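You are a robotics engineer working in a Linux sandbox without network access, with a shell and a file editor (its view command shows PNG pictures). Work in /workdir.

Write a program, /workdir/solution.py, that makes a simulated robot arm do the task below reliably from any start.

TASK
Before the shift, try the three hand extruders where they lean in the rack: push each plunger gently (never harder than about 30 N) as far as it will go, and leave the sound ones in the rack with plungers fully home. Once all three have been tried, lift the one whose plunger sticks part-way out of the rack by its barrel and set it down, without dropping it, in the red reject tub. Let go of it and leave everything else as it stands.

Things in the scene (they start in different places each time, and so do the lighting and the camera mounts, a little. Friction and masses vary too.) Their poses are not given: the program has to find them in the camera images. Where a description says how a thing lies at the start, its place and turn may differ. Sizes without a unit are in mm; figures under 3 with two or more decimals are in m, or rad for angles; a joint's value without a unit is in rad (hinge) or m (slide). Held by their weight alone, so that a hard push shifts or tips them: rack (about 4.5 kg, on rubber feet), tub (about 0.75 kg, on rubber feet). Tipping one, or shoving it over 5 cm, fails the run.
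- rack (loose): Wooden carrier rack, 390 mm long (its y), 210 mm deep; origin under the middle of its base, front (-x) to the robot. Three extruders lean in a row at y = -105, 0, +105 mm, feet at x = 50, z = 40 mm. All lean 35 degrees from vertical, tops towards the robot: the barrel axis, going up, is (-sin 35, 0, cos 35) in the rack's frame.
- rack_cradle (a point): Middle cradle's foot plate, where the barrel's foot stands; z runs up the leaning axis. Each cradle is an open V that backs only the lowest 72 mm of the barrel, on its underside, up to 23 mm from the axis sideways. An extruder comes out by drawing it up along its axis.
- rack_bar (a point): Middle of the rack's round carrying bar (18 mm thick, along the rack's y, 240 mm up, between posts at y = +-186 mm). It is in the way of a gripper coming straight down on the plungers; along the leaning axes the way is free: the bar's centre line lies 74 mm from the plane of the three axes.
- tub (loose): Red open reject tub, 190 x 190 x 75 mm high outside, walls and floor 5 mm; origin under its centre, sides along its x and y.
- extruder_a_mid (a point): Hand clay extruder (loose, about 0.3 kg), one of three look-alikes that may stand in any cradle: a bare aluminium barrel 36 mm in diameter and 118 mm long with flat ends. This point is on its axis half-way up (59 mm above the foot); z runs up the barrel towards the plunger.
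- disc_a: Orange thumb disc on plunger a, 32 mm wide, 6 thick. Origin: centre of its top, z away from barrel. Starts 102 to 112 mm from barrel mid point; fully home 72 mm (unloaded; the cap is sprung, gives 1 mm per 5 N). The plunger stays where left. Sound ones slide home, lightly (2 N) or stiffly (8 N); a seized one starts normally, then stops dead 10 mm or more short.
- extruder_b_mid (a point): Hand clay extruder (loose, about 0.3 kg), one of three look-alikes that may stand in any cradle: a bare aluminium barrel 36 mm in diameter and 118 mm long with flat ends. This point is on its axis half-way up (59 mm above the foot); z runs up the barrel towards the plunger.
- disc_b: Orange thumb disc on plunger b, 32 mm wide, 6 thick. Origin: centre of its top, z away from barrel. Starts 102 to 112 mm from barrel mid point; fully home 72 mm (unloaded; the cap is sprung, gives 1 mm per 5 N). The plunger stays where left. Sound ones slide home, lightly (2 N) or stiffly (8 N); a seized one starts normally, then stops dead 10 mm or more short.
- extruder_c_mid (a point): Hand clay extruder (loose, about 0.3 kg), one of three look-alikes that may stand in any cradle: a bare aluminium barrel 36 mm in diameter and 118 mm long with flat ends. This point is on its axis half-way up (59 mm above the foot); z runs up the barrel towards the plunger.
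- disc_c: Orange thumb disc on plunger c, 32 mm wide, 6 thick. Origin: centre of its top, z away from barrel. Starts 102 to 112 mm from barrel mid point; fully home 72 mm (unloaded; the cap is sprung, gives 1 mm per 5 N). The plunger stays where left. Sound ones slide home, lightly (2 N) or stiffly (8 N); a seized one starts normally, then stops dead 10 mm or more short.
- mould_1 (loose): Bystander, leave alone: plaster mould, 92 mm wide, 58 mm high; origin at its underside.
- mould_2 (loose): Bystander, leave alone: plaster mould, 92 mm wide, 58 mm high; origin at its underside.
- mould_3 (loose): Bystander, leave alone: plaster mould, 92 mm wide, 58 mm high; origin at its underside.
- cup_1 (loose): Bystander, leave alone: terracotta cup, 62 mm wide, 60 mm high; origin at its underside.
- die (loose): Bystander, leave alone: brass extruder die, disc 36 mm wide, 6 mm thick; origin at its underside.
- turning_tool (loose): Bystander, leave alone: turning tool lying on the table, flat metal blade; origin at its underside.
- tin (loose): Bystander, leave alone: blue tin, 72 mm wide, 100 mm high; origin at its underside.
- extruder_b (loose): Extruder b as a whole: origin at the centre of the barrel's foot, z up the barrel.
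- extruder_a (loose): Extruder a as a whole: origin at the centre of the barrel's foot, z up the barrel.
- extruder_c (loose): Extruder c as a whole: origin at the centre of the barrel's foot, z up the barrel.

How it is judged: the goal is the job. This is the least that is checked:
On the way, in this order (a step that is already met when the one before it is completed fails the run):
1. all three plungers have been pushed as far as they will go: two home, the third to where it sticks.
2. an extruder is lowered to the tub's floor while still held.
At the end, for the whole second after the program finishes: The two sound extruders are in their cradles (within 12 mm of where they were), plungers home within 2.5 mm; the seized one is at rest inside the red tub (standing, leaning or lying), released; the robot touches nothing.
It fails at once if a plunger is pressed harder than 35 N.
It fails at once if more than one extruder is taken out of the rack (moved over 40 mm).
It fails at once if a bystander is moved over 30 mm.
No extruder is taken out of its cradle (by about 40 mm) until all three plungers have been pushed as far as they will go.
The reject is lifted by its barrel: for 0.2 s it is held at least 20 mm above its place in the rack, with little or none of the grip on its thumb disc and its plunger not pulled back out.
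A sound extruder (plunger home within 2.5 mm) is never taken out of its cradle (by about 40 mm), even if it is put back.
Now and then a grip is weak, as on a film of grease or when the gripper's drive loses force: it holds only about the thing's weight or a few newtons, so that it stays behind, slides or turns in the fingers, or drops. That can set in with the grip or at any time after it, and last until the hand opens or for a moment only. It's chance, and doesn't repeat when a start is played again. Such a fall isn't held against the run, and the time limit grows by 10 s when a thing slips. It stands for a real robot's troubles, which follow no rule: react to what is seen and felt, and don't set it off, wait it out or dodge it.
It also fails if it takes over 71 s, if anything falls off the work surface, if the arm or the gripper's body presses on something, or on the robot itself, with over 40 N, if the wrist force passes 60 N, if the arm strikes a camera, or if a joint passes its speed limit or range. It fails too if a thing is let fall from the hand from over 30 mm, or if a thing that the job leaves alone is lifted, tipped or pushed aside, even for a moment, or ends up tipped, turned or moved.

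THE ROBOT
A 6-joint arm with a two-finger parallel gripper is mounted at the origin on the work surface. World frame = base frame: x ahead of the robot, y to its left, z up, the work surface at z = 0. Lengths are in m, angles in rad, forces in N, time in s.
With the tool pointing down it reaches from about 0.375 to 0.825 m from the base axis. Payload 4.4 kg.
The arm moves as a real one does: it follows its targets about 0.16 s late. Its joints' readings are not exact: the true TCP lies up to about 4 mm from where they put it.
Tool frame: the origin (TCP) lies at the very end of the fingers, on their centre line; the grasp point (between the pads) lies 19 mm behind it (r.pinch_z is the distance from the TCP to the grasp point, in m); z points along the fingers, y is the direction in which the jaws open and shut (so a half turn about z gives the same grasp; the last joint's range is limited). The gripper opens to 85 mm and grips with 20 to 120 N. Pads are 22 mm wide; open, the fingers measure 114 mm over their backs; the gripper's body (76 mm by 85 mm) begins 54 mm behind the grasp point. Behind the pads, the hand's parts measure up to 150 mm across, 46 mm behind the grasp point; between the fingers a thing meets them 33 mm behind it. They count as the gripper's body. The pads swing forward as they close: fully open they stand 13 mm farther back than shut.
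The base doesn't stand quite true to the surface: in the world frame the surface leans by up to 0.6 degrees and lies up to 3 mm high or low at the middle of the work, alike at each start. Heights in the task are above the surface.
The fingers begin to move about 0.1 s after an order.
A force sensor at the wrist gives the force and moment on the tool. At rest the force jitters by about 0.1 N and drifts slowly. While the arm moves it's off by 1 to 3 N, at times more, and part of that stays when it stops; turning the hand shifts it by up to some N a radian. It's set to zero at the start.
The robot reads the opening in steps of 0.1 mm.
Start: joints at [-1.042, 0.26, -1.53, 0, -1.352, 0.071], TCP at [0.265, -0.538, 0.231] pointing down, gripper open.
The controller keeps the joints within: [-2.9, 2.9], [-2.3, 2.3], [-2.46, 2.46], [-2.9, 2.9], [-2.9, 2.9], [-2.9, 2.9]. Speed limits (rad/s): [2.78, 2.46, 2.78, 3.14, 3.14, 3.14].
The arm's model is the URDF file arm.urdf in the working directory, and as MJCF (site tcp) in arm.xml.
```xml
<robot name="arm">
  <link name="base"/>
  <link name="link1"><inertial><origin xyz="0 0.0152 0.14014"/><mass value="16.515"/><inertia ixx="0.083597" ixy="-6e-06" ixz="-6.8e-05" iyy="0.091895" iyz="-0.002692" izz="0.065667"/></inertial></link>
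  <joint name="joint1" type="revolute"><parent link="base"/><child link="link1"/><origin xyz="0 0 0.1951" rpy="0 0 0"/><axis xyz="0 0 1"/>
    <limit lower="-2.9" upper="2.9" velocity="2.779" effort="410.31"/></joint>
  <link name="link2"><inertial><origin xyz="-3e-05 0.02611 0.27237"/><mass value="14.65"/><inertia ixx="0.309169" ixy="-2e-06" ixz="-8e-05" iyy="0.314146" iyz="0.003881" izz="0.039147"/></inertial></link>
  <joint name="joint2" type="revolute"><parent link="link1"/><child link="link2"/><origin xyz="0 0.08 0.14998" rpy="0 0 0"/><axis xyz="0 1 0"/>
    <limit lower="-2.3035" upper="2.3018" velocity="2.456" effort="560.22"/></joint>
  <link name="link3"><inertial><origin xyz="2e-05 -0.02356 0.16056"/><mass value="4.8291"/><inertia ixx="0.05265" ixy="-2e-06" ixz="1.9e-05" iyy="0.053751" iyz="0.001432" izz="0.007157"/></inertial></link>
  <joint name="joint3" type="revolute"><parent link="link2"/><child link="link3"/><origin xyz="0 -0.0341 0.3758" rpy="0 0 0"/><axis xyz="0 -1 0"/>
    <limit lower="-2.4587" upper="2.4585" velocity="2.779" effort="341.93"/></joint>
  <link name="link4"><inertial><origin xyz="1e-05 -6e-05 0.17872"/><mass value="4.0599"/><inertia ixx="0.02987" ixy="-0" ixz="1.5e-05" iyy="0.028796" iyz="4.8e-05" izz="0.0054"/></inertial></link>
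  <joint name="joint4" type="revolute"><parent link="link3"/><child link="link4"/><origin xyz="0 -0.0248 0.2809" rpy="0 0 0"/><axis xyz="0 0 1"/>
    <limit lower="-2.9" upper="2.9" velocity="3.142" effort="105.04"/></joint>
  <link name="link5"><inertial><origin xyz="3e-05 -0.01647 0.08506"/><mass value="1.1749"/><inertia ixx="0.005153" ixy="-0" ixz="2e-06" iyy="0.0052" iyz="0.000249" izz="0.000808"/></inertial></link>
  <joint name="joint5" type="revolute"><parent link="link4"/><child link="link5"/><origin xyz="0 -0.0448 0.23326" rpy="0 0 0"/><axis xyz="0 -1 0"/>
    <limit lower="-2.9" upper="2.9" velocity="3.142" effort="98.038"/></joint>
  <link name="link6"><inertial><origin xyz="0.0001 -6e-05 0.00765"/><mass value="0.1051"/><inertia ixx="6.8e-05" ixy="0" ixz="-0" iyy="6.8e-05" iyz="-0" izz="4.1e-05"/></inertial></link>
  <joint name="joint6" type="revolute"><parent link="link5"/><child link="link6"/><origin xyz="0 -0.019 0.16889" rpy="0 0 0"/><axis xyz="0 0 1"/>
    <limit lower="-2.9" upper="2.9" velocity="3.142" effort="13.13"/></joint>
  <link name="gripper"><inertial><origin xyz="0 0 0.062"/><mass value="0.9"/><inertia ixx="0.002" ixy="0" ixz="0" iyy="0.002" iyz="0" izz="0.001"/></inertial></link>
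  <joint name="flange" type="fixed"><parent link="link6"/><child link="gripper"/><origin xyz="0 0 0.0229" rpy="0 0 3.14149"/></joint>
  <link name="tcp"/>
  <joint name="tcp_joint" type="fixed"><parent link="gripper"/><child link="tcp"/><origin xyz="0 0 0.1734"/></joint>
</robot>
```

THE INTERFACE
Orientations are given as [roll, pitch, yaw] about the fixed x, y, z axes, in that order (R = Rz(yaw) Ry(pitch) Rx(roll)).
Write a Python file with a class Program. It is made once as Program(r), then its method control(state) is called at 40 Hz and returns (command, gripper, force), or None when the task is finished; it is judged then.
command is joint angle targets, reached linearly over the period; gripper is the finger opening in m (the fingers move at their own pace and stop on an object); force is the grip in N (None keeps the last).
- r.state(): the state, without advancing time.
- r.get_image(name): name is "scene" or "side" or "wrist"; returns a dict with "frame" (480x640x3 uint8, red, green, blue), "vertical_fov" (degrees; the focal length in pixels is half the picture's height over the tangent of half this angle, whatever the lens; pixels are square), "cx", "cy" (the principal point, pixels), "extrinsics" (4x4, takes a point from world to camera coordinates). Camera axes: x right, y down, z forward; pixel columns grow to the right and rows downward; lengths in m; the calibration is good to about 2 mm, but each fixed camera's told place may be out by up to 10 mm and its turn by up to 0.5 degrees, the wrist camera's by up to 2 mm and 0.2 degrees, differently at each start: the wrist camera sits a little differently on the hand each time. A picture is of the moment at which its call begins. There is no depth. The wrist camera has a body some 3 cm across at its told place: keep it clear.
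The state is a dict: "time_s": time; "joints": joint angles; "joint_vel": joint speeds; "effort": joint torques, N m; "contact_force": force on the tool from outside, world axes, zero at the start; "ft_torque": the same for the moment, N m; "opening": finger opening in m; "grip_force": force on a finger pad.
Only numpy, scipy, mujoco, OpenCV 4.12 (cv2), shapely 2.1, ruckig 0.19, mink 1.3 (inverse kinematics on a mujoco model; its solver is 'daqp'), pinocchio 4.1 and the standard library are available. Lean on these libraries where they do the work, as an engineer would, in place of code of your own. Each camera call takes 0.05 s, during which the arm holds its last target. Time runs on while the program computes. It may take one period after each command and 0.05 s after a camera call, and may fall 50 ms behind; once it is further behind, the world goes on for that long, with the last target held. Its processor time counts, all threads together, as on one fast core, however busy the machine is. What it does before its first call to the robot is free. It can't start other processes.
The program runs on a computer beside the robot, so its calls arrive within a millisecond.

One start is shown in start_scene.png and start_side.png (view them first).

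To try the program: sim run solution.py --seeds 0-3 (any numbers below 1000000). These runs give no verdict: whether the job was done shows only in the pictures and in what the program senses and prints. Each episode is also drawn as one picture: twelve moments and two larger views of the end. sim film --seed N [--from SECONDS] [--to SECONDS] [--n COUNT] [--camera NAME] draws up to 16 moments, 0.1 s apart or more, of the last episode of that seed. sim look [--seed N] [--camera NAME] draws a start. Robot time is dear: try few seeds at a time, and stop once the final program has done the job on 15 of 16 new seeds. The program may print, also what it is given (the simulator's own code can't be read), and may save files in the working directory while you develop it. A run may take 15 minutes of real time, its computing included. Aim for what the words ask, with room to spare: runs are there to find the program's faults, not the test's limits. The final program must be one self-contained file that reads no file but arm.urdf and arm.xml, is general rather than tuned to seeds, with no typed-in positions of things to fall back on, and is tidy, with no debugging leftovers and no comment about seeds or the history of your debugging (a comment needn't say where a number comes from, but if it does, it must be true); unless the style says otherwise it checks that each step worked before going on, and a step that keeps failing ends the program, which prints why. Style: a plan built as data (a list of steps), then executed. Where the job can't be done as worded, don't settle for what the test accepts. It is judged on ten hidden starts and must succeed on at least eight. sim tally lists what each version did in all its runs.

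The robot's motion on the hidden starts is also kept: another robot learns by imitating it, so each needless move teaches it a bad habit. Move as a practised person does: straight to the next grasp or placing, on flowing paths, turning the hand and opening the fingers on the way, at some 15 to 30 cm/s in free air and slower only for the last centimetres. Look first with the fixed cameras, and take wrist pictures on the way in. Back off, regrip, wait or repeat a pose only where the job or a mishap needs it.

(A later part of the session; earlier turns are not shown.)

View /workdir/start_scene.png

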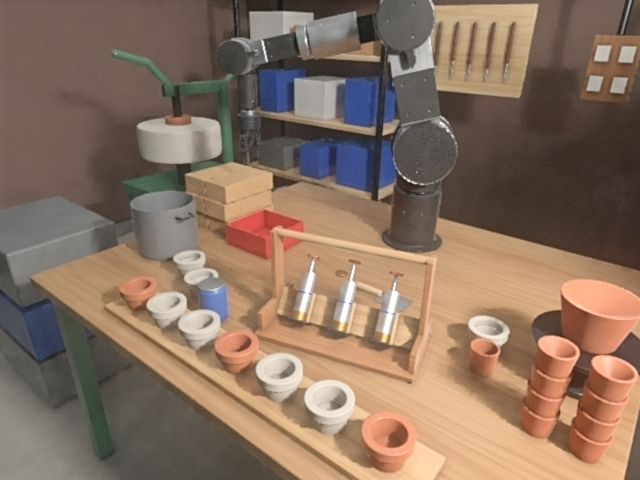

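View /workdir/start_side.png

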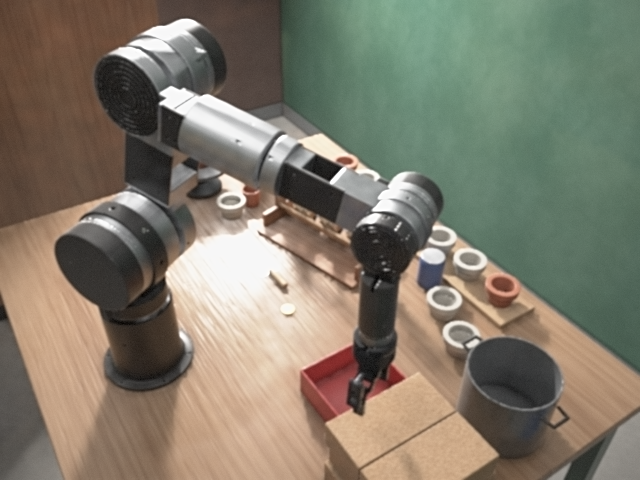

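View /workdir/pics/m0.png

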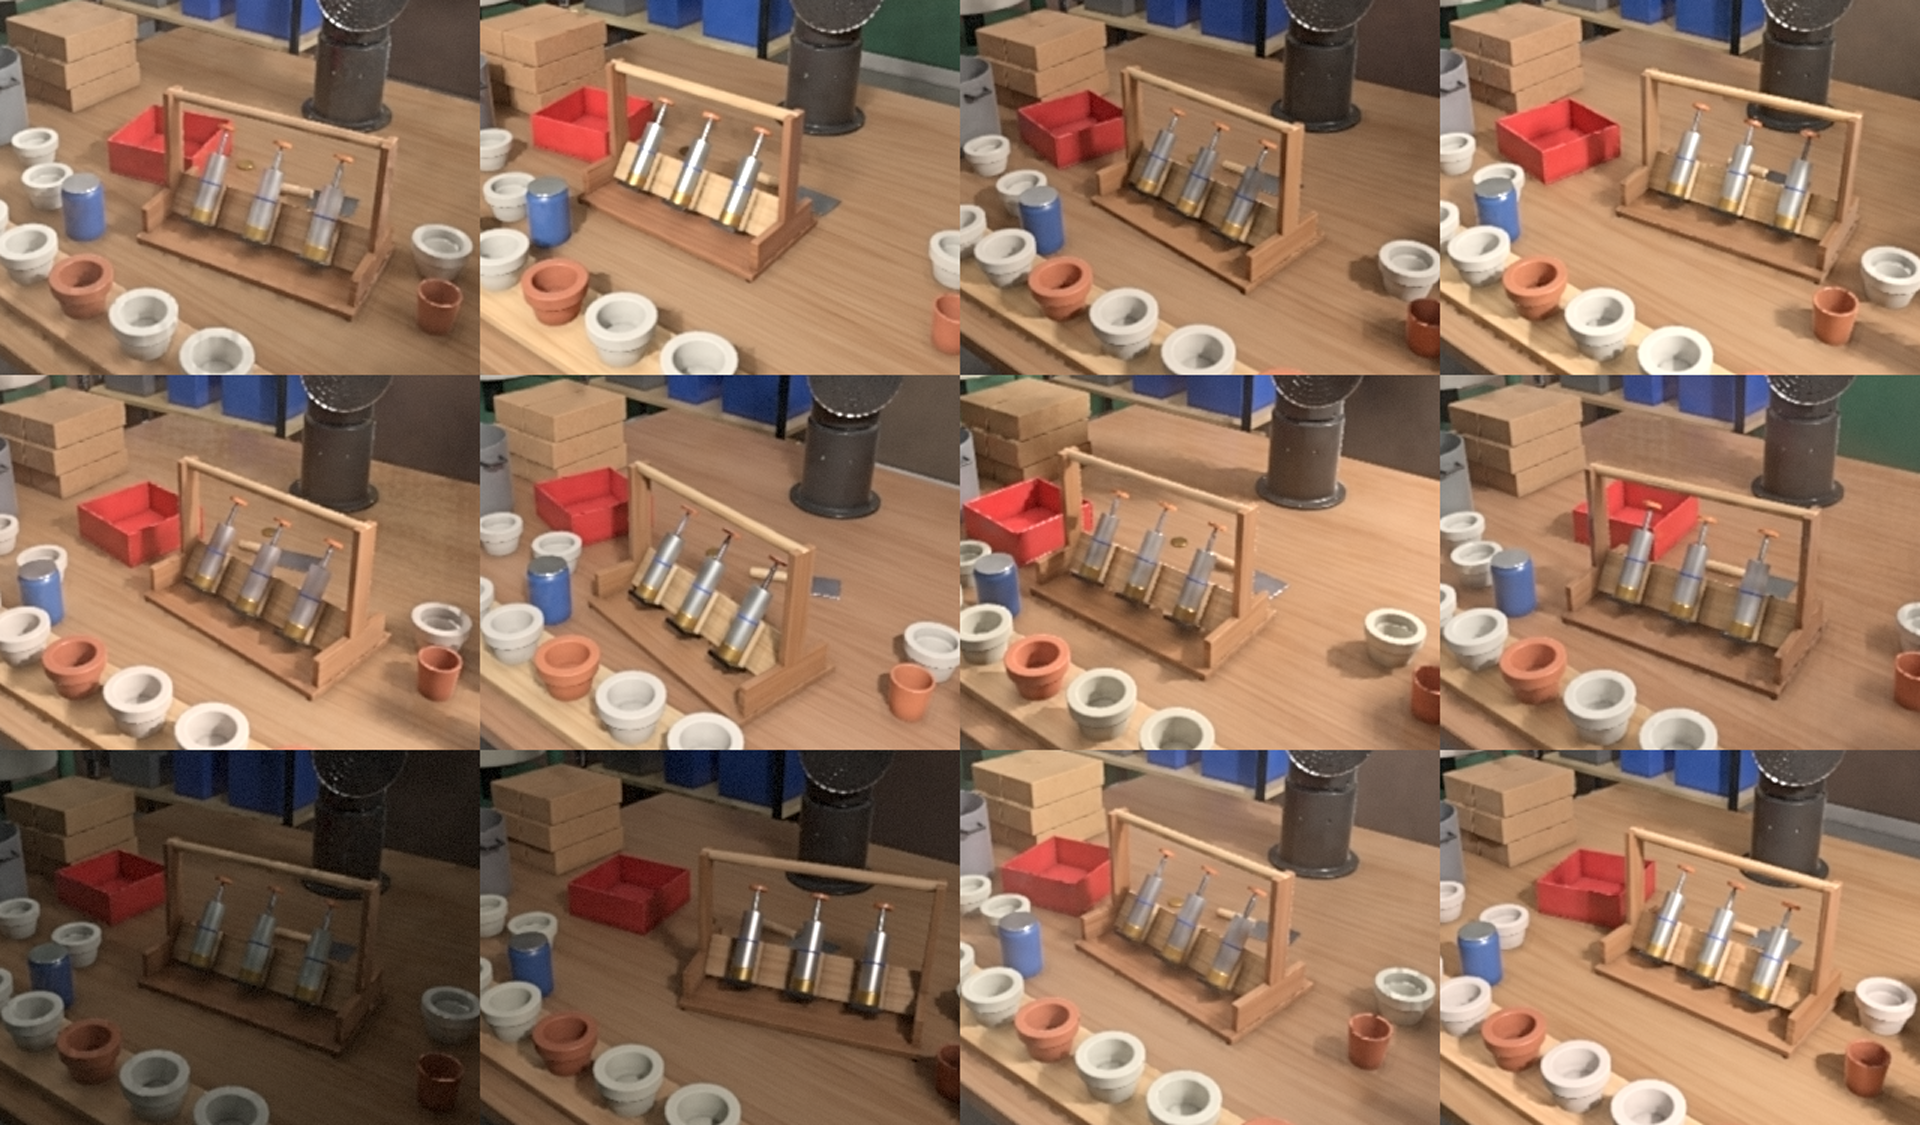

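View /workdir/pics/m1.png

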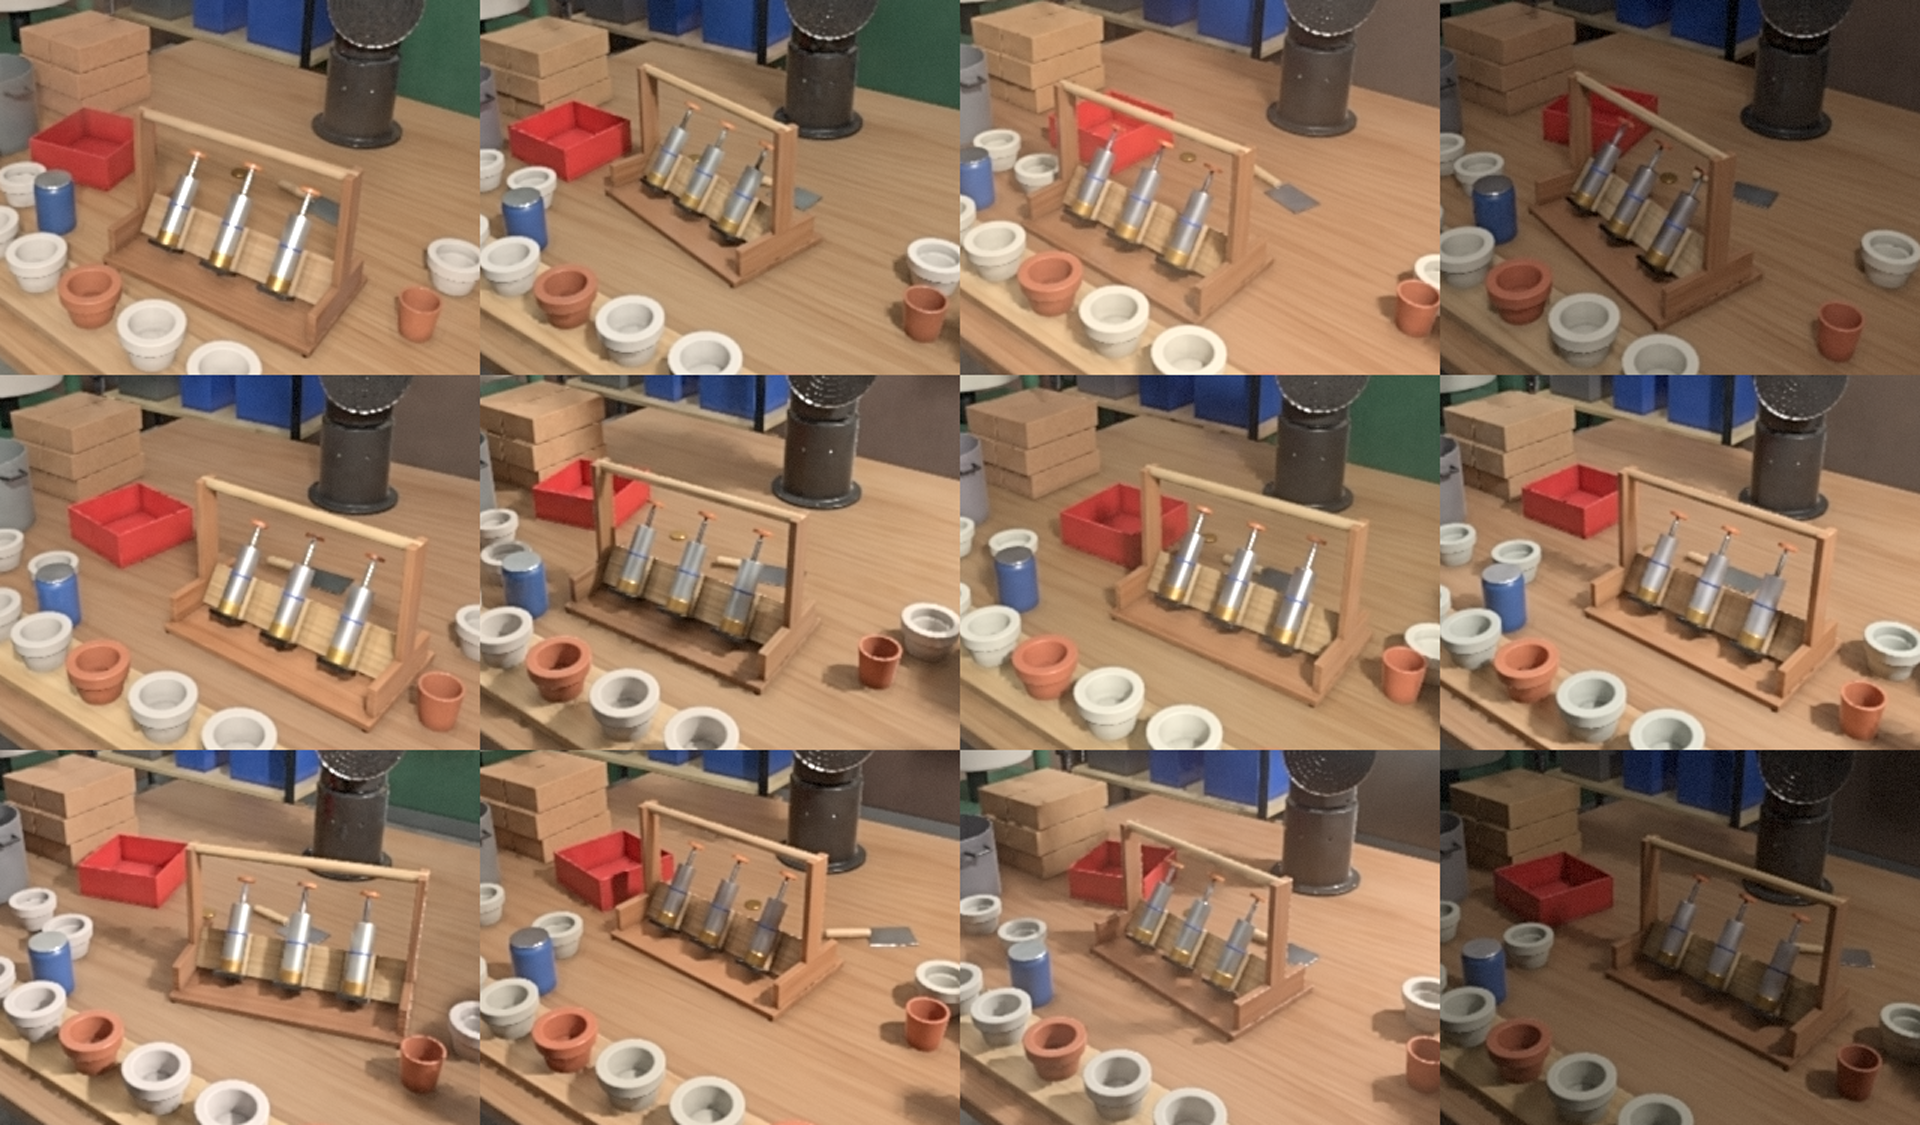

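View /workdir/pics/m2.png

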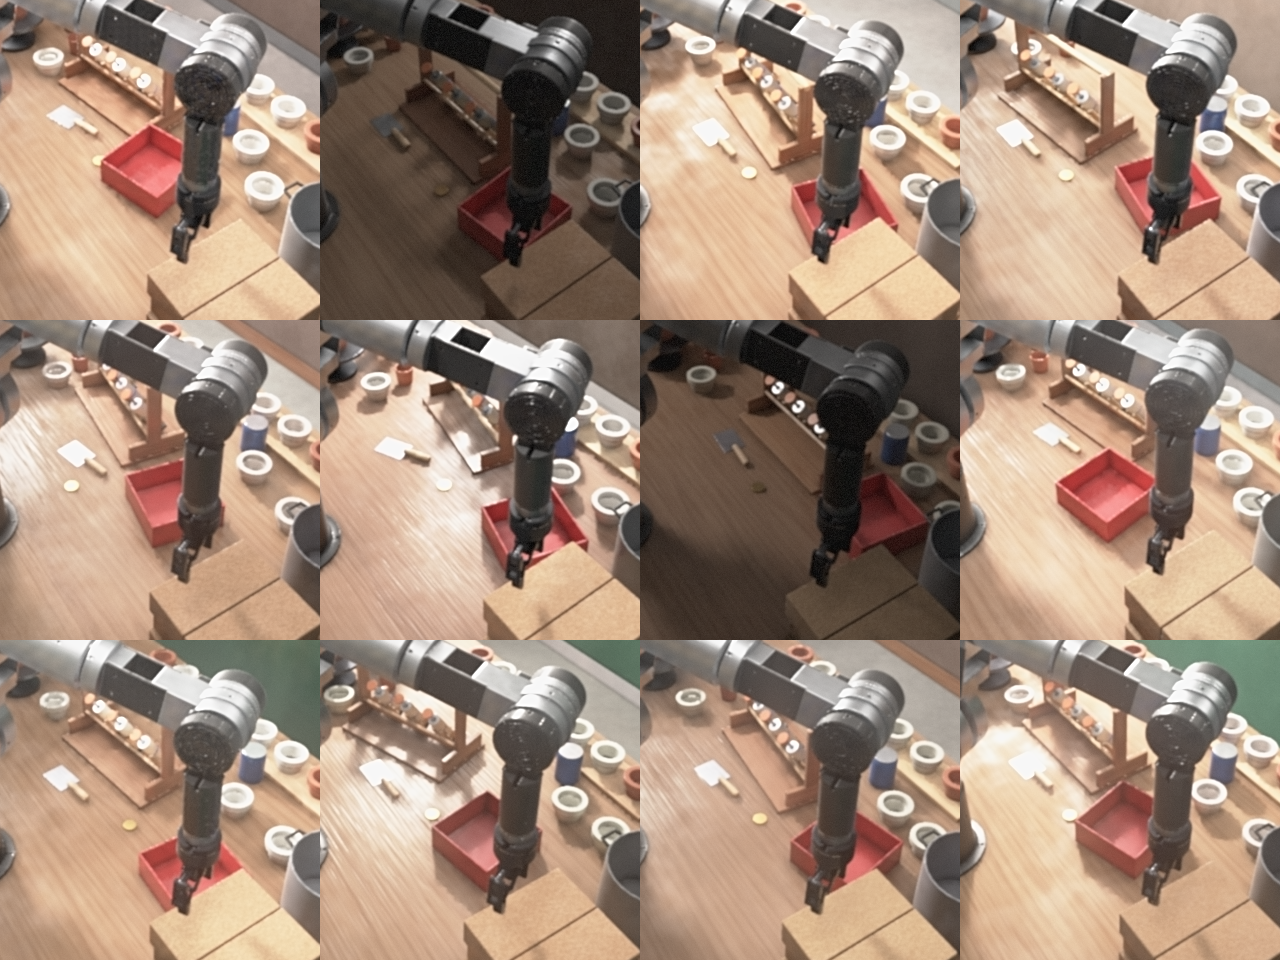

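```bash
cd /workdir; cat > dev/v2.py <<'E'
import pickle,cv2,numpy as np
out=[]
for s,(x,y) in ((9,(330,225)),(12,(235,235)),(8,(265,220)),(5,(245,215))):
    f=pickle.load(open('data/g_%d.pkl'%s,'rb'))['scene']['frame']
    out.append(cv2.resize(f[y:y+130,x:x+170],None,fx=5,fy=5,interpolation=cv2.INTER_CUBIC))
cv2.imwrite('pics/z.png',np.vstack([np.hstack(out[:2]),np.hstack(out[2:])])[:,:,::-1])
E
python dev/v2.py
```

View /workdir/pics/z.png

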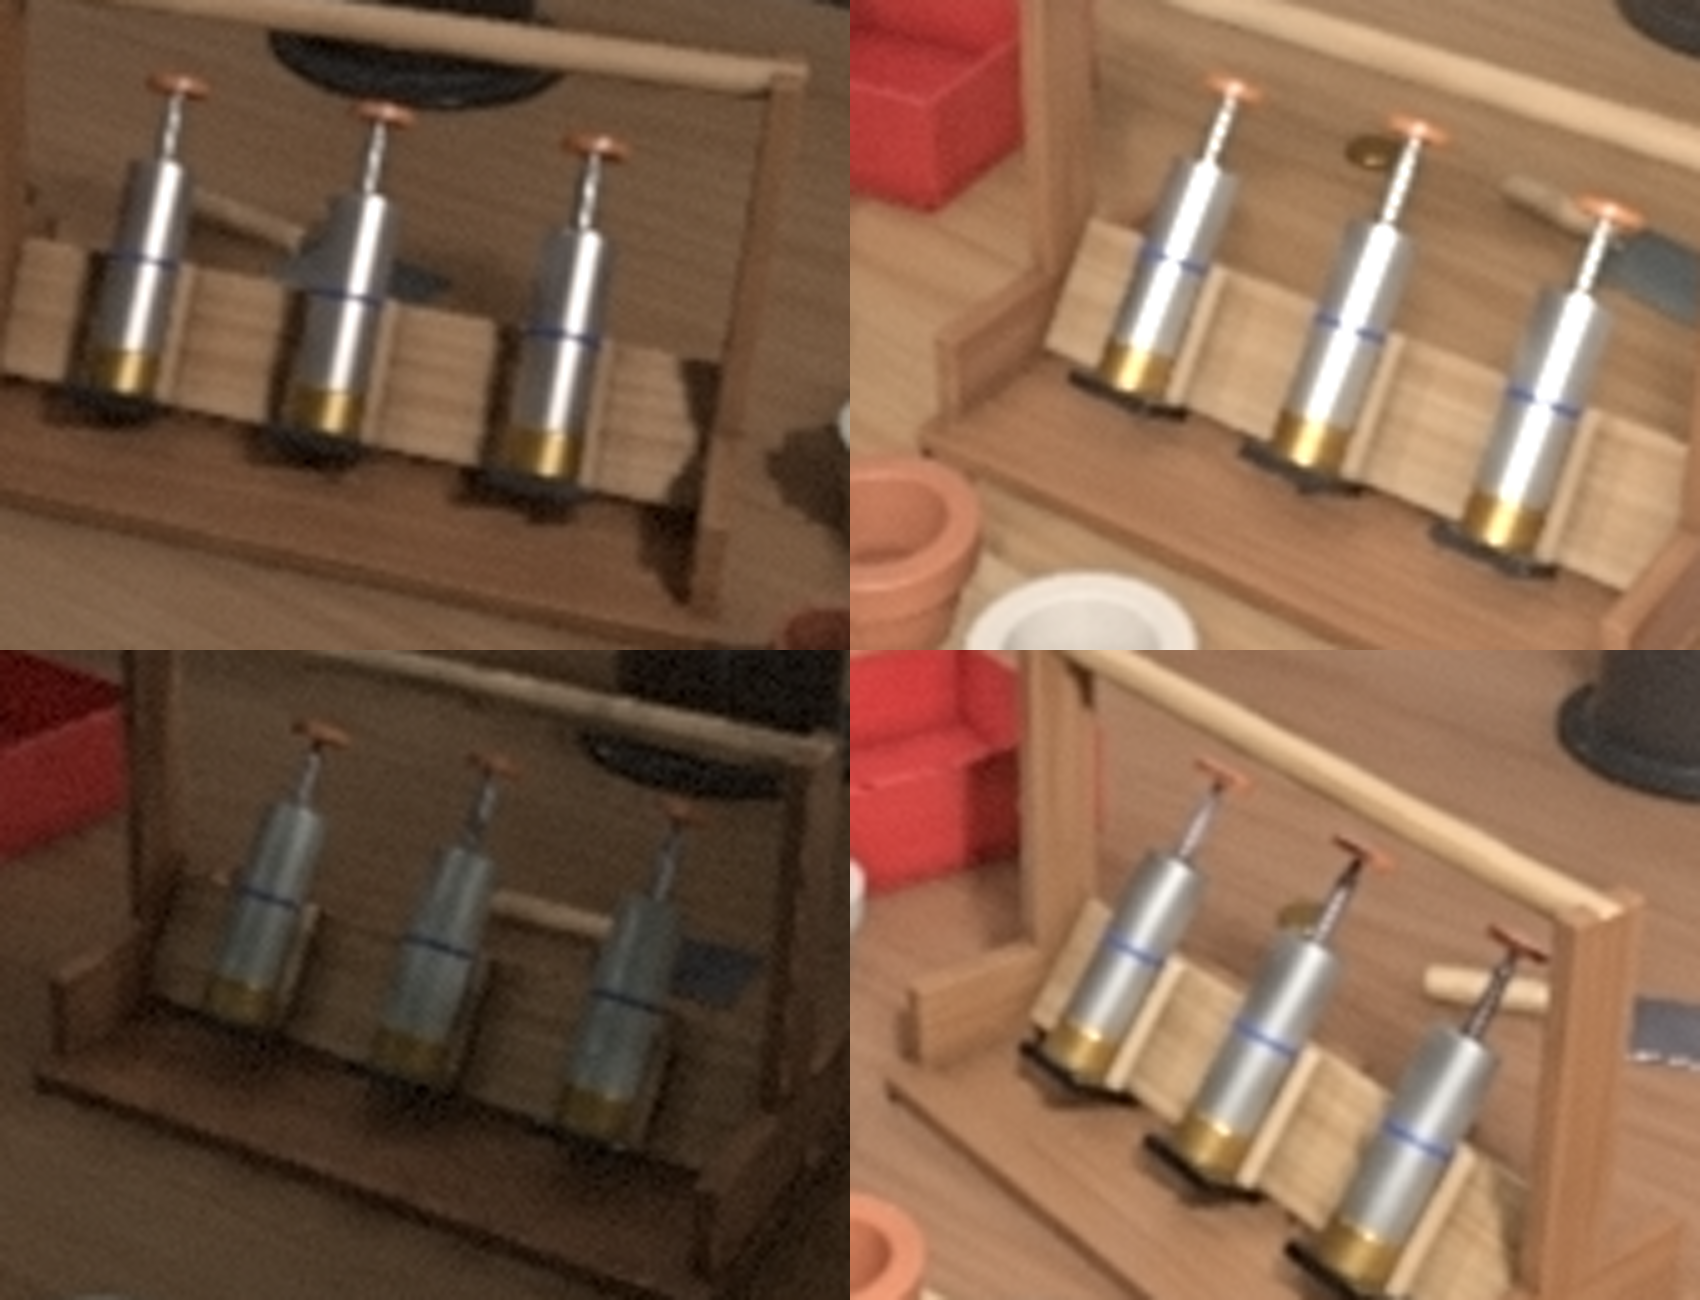

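```bash
cd /workdir; cat > dev/per.py <<'E'
import numpy as np, cv2
from scipy.ndimage import map_coordinates
from scipy.optimize import minimize
LEAN=np.radians(35)
UP_R=np.array([-np.sin(LEAN),0,np.cos(LEAN)]); BACK_R=np.array([np.cos(LEAN),0,np.sin(LEAN)])
FEET=np.array([[.05,y,.04] for y in(-.105,0,.105)])
class View:
    def __init__(s,shot):
        s.rgb=shot['frame']; E=np.asarray(shot['extrinsics']); s.R,s.t=E[:3,:3],E[:3,3]
        s.f=240/np.tan(np.radians(shot['vertical_fov'])/2); s.c=np.array([shot['cx'],shot['cy']]); s.eye=-s.R.T@s.t
    def project(s,p):
        q=p@s.R.T+s.t
        return q[...,:2]/np.maximum(q[...,2:],1e-3)*s.f+s.c
    def ray(s,uv):
        uv=(np.asarray(uv,float)-s.c)/s.f
        return np.concatenate([uv,np.ones(uv.shape[:-1]+(1,))],-1)@s.R
    def hit(s,uv,point,normal):
        d=s.ray(uv); return s.eye+d*(((point-s.eye)@normal)/(d@normal))[...,None]
def rz(a): return np.array([[np.cos(a),-np.sin(a),0],[np.sin(a),np.cos(a),0],[0,0,1]])
def sample(img,uv): return map_coordinates(img,[uv[...,1],uv[...,0]],order=1,mode='constant')
def greyness(rgb):
    f=cv2.GaussianBlur(rgb,(0,0),.8).astype(np.float32)+2
    return np.clip((f[...,2]/f[...,0]-.66)/.22,0,1)
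def rack_pattern(R,eye_dir):
    up=R@UP_R; side=np.cross(up,eye_dir); side/=np.linalg.norm(side); front=np.cross(side,up)
    on=[(s,w,np.sqrt(.018**2-w*w)) for s in(.026,.045,.08,.097,.112) for w in(-.012,0,.012)]
    off=[(s,w,0) for s in(.03,.055,.085,.11) for w in(-.026,.026)]+[(.012,w,.015) for w in(-.008,0,.008)]+[(.127,w,.012) for w in(-.014,.014)]
    P=np.array(on+off)@np.array([up,side,front])
    w=np.r_[np.full(len(on),1/len(on)),np.full(len(off),-1/len(off))]
    return ((FEET@R.T)[:,None]+P).reshape(-1,3),np.tile(w,3)/3
def find_rack(v):
    g=greyness(v.rgb); soft=cv2.GaussianBlur(g,(0,0),1.5)
    def score(img,xy,yaw):
        o=np.c_[xy,np.zeros(len(xy))]
        P,w=rack_pattern(rz(yaw),v.eye-o.mean(0)-[0,0,.09])
        return sample(img,v.project(o[:,None]+P))@w
    grid=np.stack(np.meshgrid(np.arange(.4,.9,.012),np.arange(-.3,.4,.012)),-1).reshape(-1,2)
    best=[]
    for yaw in np.radians(np.arange(-45,46,6)):
        s=score(soft,grid,yaw); k=s.argmax(); best.append((s[k],*grid[k],yaw))
    res=[]
    for b in sorted(best)[-2:]:
        x0=np.array(b[1:])
        r=minimize(lambda x:-score(g,x[None,:2],x[2])[0],x0,method='Nelder-Mead',options=dict(initial_simplex=x0+np.vstack([np.zeros(3),np.diag([.006,.006,.05])]),xatol=5e-4,fatol=1e-3))
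        res.append((-r.fun,*r.x))
    return max(res)
def redness(rgb):
    f=cv2.GaussianBlur(rgb,(0,0),.8).astype(np.float32)+2
    r,g,b=f[...,0],f[...,1],f[...,2]
    return ((r-g>.3*r)&(g-b<.17*(r-g))&(r>25))
E
cat > dev/t1.py <<'E'
import sys,pickle,time; sys.path.insert(0,'dev')
from per import *
ims=[];rs=[]
for i in range(24):
    d=pickle.load(open('data/g_%d.pkl'%i,'rb')); v=View(d['scene']); t=time.time(); s,x,y,a=find_rack(v)
    print(i,'%.2f %.3f %.3f %.1f'%(s,x,y,np.degrees(a)),'t %.2f'%(time.time()-t),'bearing %.1f r %.3f'%(np.degrees(np.arctan2(y,x)),np.hypot(x,y)))
    im=cv2.resize(v.rgb,None,fx=2,fy=2)
    im[cv2.resize(redness(v.rgb).astype(np.uint8),None,fx=2,fy=2)>0]=(255,0,255)
    P=[F+s_*UP_R for F in FEET for s_ in(0,.118,.166)]+[[0,-.186,.24],[0,.186,.24],[.105,.195,0],[.105,-.195,0],[-.105,.195,0]]
    for u in v.project(np.array(P)@rz(a).T+[x,y,0]): cv2.circle(im,tuple(int(k) for k in u*2+.5),3,(0,255,0),-1)
    ims.append(im[360:800,420:1000])
    im=d['side']['frame'].copy(); im[redness(im)]=(0,0,255); rs.append(im[::2,::2])
cv2.imwrite('pics/z.png',np.vstack([np.hstack(ims[i*3:i*3+3]) for i in range(3)])[:,:,::-1])
cv2.imwrite('pics/z2.png',np.vstack([np.hstack(rs[i*6:i*6+6]) for i in range(4)])[:,:,::-1])
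E
python dev/t1.py
```

View /workdir/pics/z.png

View /workdir/pics/z2.png

```text
0 0.75 0.530 0.143 9.3 t 0.40 bearing 15.1 r 0.549
1 0.72 0.526 0.029 -1.7 t 0.40 bearing 3.2 r 0.527
2 0.62 0.531 0.069 -8.7 t 0.40 bearing 7.4 r 0.535
3 0.79 0.461 0.135 5.5 t 0.40 bearing 16.4 r 0.480
4 0.56 0.513 0.142 -8.4 t 0.38 bearing 15.5 r 0.532
5 0.80 0.612 0.089 -11.1 t 0.45 bearing 8.3 r 0.618
6 0.48 0.585 0.013 2.2 t 0.45 bearing 1.3 r 0.585
7 0.73 0.564 0.114 6.9 t 0.42 bearing 11.5 r 0.575
8 0.81 0.521 0.103 2.9 t 0.29 bearing 11.2 r 0.532
9 0.70 0.469 0.216 18.1 t 0.28 bearing 24.7 r 0.516
10 0.61 0.540 0.060 -6.2 t 0.27 bearing 6.4 r 0.543
11 0.77 0.487 0.138 2.0 t 0.31 bearing 15.9 r 0.506
12 0.76 0.633 0.129 4.0 t 0.28 bearing 11.6 r 0.646
13 0.78 0.489 0.037 -15.7 t 0.28 bearing 4.4 r 0.490
14 0.67 0.649 0.042 -2.3 t 0.28 bearing 3.7 r 0.651
15 0.60 0.603 0.058 -15.7 t 0.29 bearing 5.5 r 0.606
16 0.75 0.589 0.214 -4.5 t 0.28 bearing 19.9 r 0.627
17 0.83 0.595 0.071 2.6 t 0.34 bearing 6.8 r 0.599
18 0.74 0.556 0.179 -0.1 t 0.38 bearing 17.9 r 0.584
19 0.82 0.539 0.153 -1.6 t 0.37 bearing 15.8 r 0.560
20 0.83 0.501 0.167 16.5 t 0.39 bearing 18.5 r 0.528
21 0.40 0.484 0.054 -9.7 t 0.42 bearing 6.4 r 0.487
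22 0.68 0.482 0.029 -9.3 t 0.44 bearing 3.5 r 0.483
23 0.57 0.467 0.148 -2.0 t 0.43 bearing 17.5 r 0.489
```

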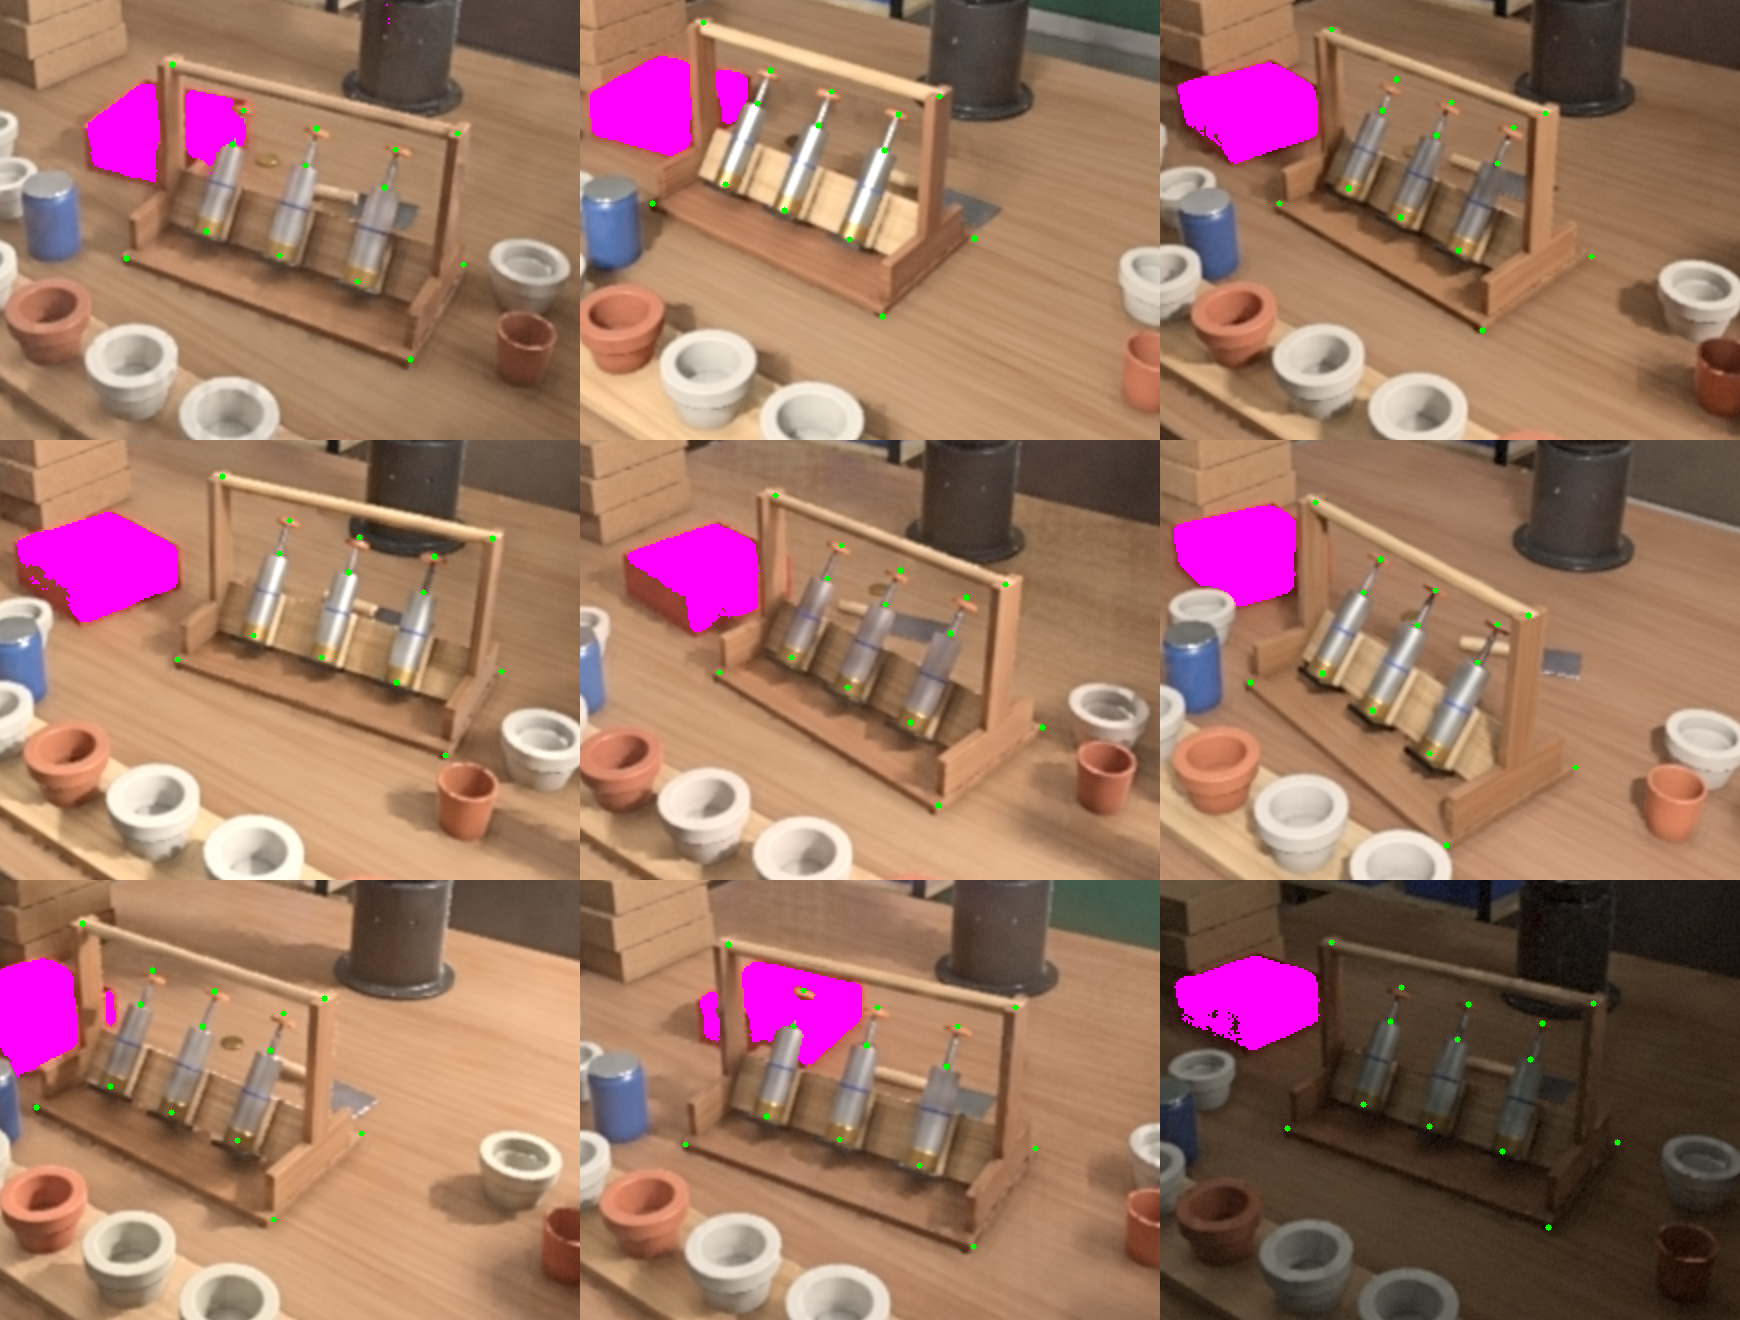

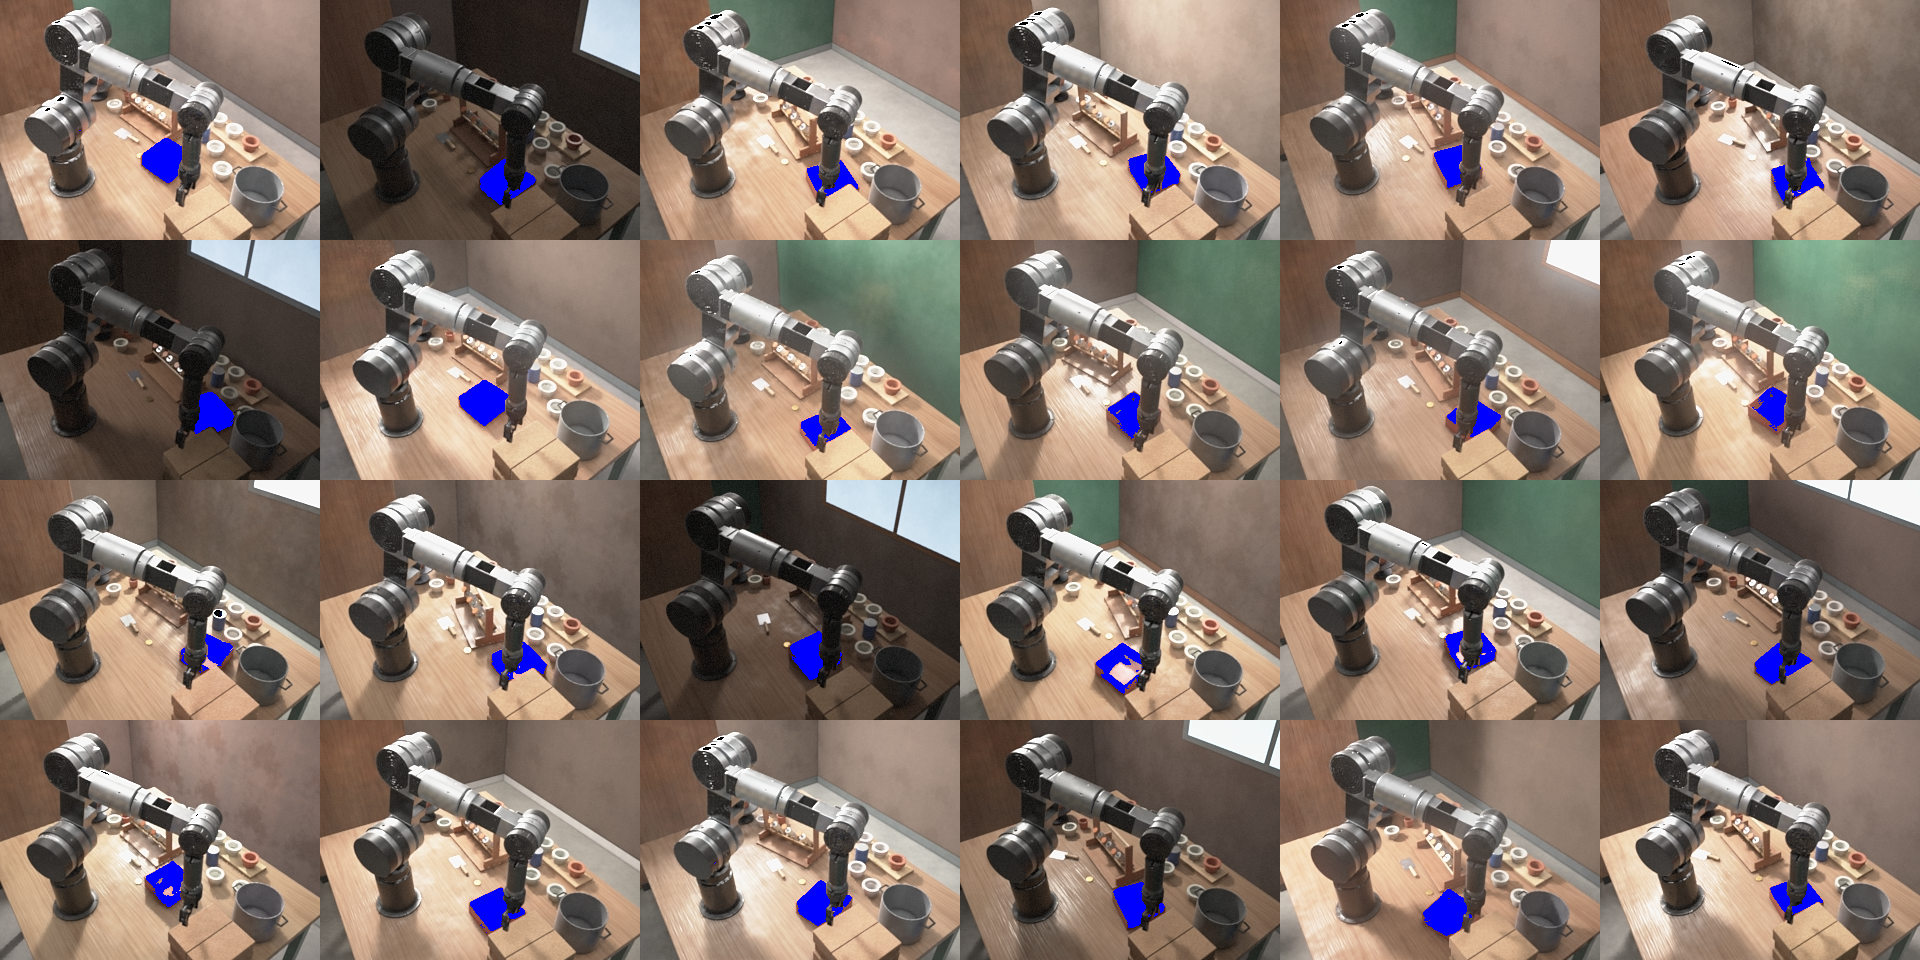

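```bash
cd /workdir; cat > dev/kin.py <<'E'
import numpy as np, mujoco
from scipy.spatial.transform import Rotation as Rot
m=mujoco.MjModel.from_xml_path('/workdir/arm.xml');d=mujoco.MjData(m)
def fk(q):
    d.qpos[:]=q;mujoco.mj_kinematics(m,d);mujoco.mj_comPos(m,d)
    return d.site_xpos[0].copy(),d.site_xmat[0].reshape(3,3).copy()
def ik(p,R,q):
    q=np.array(q,float);J=np.zeros((6,6))
    for _ in range(60):
        p0,R0=fk(q);e=np.r_[p-p0,Rot.from_matrix(R@R0.T).as_rotvec()]
        if np.abs(e).max()<1e-5:return q
        mujoco.mj_jacSite(m,d,J[:3],J[3:],0)
        s=np.linalg.solve(J.T@J+1e-5*np.eye(6),J.T@e);q+=s*min(1,.3/np.abs(s).max())
    return q*np.nan
E
cat > dev/t2.py <<'E'
import sys,pickle,time; sys.path.insert(0,'dev')
from per import *; from kin import *
np.set_printoptions(precision=2,suppress=True,linewidth=200)
racks=[find_rack(View(pickle.load(open('data/g_%d.pkl'%i,'rb'))['scene']))[1:] for i in range(24)]
pickle.dump(racks,open('data/racks.pkl','wb'))
def ori(a,psi,dl):
    R=rz(a)@np.c_[BACK_R,[0,-1,0],-UP_R]
    return R@Rot.from_euler('ZY',[psi,-dl]).as_matrix()
for i in [3,13,21,22,23,9,0,14,16]:
    x,y,a=racks[i]; print(i,np.round([x,y,np.degrees(a)],3))
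    for k in range(3):
        o=''
        for s in(.098,.185):
          for psi in(-25,0,25):
            for dl in range(0,30):
                p=rz(a)@(FEET[k]+s*UP_R)+[x,y,0];R=ori(a,np.radians(psi),np.radians(dl))
                q=ik(p,R,[0,-.2,-2.2,0,-.7,0])
                if abs(q[2])<2.42:break
            o+=' %2d'%dl
            if psi==0:q0=q
          o+=' %s |'%q0
        print('  ',o)
print(ori(0,0,.2))
E
python dev/t2.py
```

```text
3 [0.46 0.14 5.46]
    16 13 12 [ 0.18 -0.35 -2.41 -0.05 -0.7   0.12] | 18 15 14 [ 0.19 -0.6  -2.41 -0.04 -0.98  0.11] |
    13 13 13 [ 0.49 -0.31 -2.4  -0.22 -0.7   0.54] | 15 14 16 [ 0.54 -0.57 -2.42 -0.19 -0.97  0.53] |
     7  7  9 [ 0.78 -0.24 -2.42 -0.52 -0.64  1.06] |  8  9 11 [ 0.87 -0.47 -2.4  -0.4  -0.91  0.97] |
13 [  0.49   0.04 -15.71]
    16 15 15 [ 0.04 -0.34 -2.4  -0.16 -0.75  0.41] | 17 16 17 [ 0.09 -0.6  -2.42 -0.14 -1.01  0.42] |
    10 11 13 [ 0.34 -0.27 -2.4  -0.37 -0.7   0.86] | 11 12 15 [ 0.42 -0.52 -2.41 -0.31 -0.96  0.84] |
     1  1  1 [ 0.62 -0.15 -2.41 -0.81 -0.64  1.5 ] |  1  2  3 [ 0.74 -0.37 -2.41 -0.64 -0.88  1.38] |
21 [ 0.48  0.05 -9.66]
    16 14 14 [ 0.05 -0.34 -2.41 -0.12 -0.72  0.29] | 18 16 16 [ 0.08 -0.59 -2.41 -0.09 -1.    0.28] |
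    11 11 13 [ 0.35 -0.3  -2.42 -0.33 -0.68  0.74] | 13 13 15 [ 0.42 -0.53 -2.41 -0.26 -0.96  0.7 ] |
     3  4  6 [ 0.63 -0.19 -2.41 -0.67 -0.63  1.29] |  4  5  7 [ 0.74 -0.42 -2.41 -0.54 -0.88  1.2 ] |
22 [ 0.48  0.03 -9.3 ]
    16 13 13 [-0.03 -0.35 -2.42 -0.08 -0.7   0.19] | 18 15 15 [-0.01 -0.6  -2.42 -0.06 -0.98  0.18] |
    13 12 13 [ 0.28 -0.31 -2.41 -0.26 -0.69  0.61] | 14 14 16 [ 0.33 -0.55 -2.41 -0.21 -0.97  0.59] |
     6  6  8 [ 0.56 -0.22 -2.41 -0.57 -0.63  1.14] |  7  7 10 [ 0.67 -0.46 -2.42 -0.46 -0.89  1.07] |
23 [ 0.47  0.15 -2.  ]
    16 15 15 [ 0.27 -0.34 -2.4  -0.15 -0.75  0.4 ] | 18 16 17 [ 0.31 -0.6  -2.42 -0.13 -1.01  0.4 ] |
    10 11 13 [ 0.57 -0.28 -2.41 -0.37 -0.7   0.85] | 11 12 15 [ 0.65 -0.52 -2.41 -0.31 -0.96  0.83] |
     1  1  2 [ 0.85 -0.15 -2.42 -0.81 -0.64  1.49] |  2  2  3 [ 0.97 -0.38 -2.42 -0.64 -0.88  1.36] |
9 [ 0.47  0.22 18.06]
     8  6  5 [ 0.31 -0.3  -2.41  0.01 -0.53 -0.01] | 11  9  8 [ 0.31 -0.55 -2.41  0.   -0.83 -0.01] |
     9  8  8 [ 0.61 -0.27 -2.4  -0.25 -0.57  0.47] | 11 10 10 [ 0.65 -0.52 -2.41 -0.18 -0.85  0.42] |
     4  4  5 [ 0.88 -0.2  -2.41 -0.58 -0.53  1.01] |  6  6  7 [ 0.96 -0.45 -2.41 -0.42 -0.81  0.88] |
0 [0.53 0.14 9.34]
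     0  0  0 [ 0.14 -0.25 -2.42  0.03 -0.37 -0.05] |  5  4  4 [ 0.14 -0.51 -2.41  0.02 -0.7  -0.03] |
     4  3  3 [ 0.43 -0.22 -2.41 -0.35 -0.43  0.55] |  6  6  6 [ 0.47 -0.47 -2.4  -0.22 -0.74  0.43] |
     0  0  0 [ 0.68 -0.15 -2.42 -0.75 -0.43  1.14] |  2  2  3 [ 0.77 -0.4  -2.42 -0.5  -0.7   0.93] |
14 [ 0.65  0.04 -2.28]
     0  0  0 [-0.03  0.04 -2.16 -0.02 -0.33  0.03] |  0  0  0 [-0.02 -0.22 -2.24 -0.02 -0.51  0.03] |
     0  0  0 [ 0.2   0.05 -2.2  -0.44 -0.33  0.62] |  0  0  0 [ 0.24 -0.21 -2.27 -0.33 -0.52  0.52] |
     0  0  0 [ 0.4   0.12 -2.15 -0.69 -0.39  1.02] |  0  0  0 [ 0.47 -0.12 -2.21 -0.54 -0.57  0.9 ] |
16 [ 0.59  0.21 -4.53]
     0  0  0 [ 0.4  -0.09 -2.36 -0.73 -0.41  1.09] |  0  0  0 [ 0.49 -0.36 -2.41 -0.55 -0.63  0.94] |
     0  0  0 [ 0.6   0.05 -2.23 -0.83 -0.51  1.35] |  0  0  0 [ 0.7  -0.17 -2.27 -0.68 -0.7   1.23] |
     0  0  0 [ 0.76  0.22 -2.04 -0.84 -0.61  1.48] |  0  0  0 [ 0.85  0.03 -2.08 -0.72 -0.77  1.4 ] |
[[ 0.92  0.    0.4 ]
 [ 0.   -1.    0.  ]
 [ 0.4   0.   -0.92]]
```

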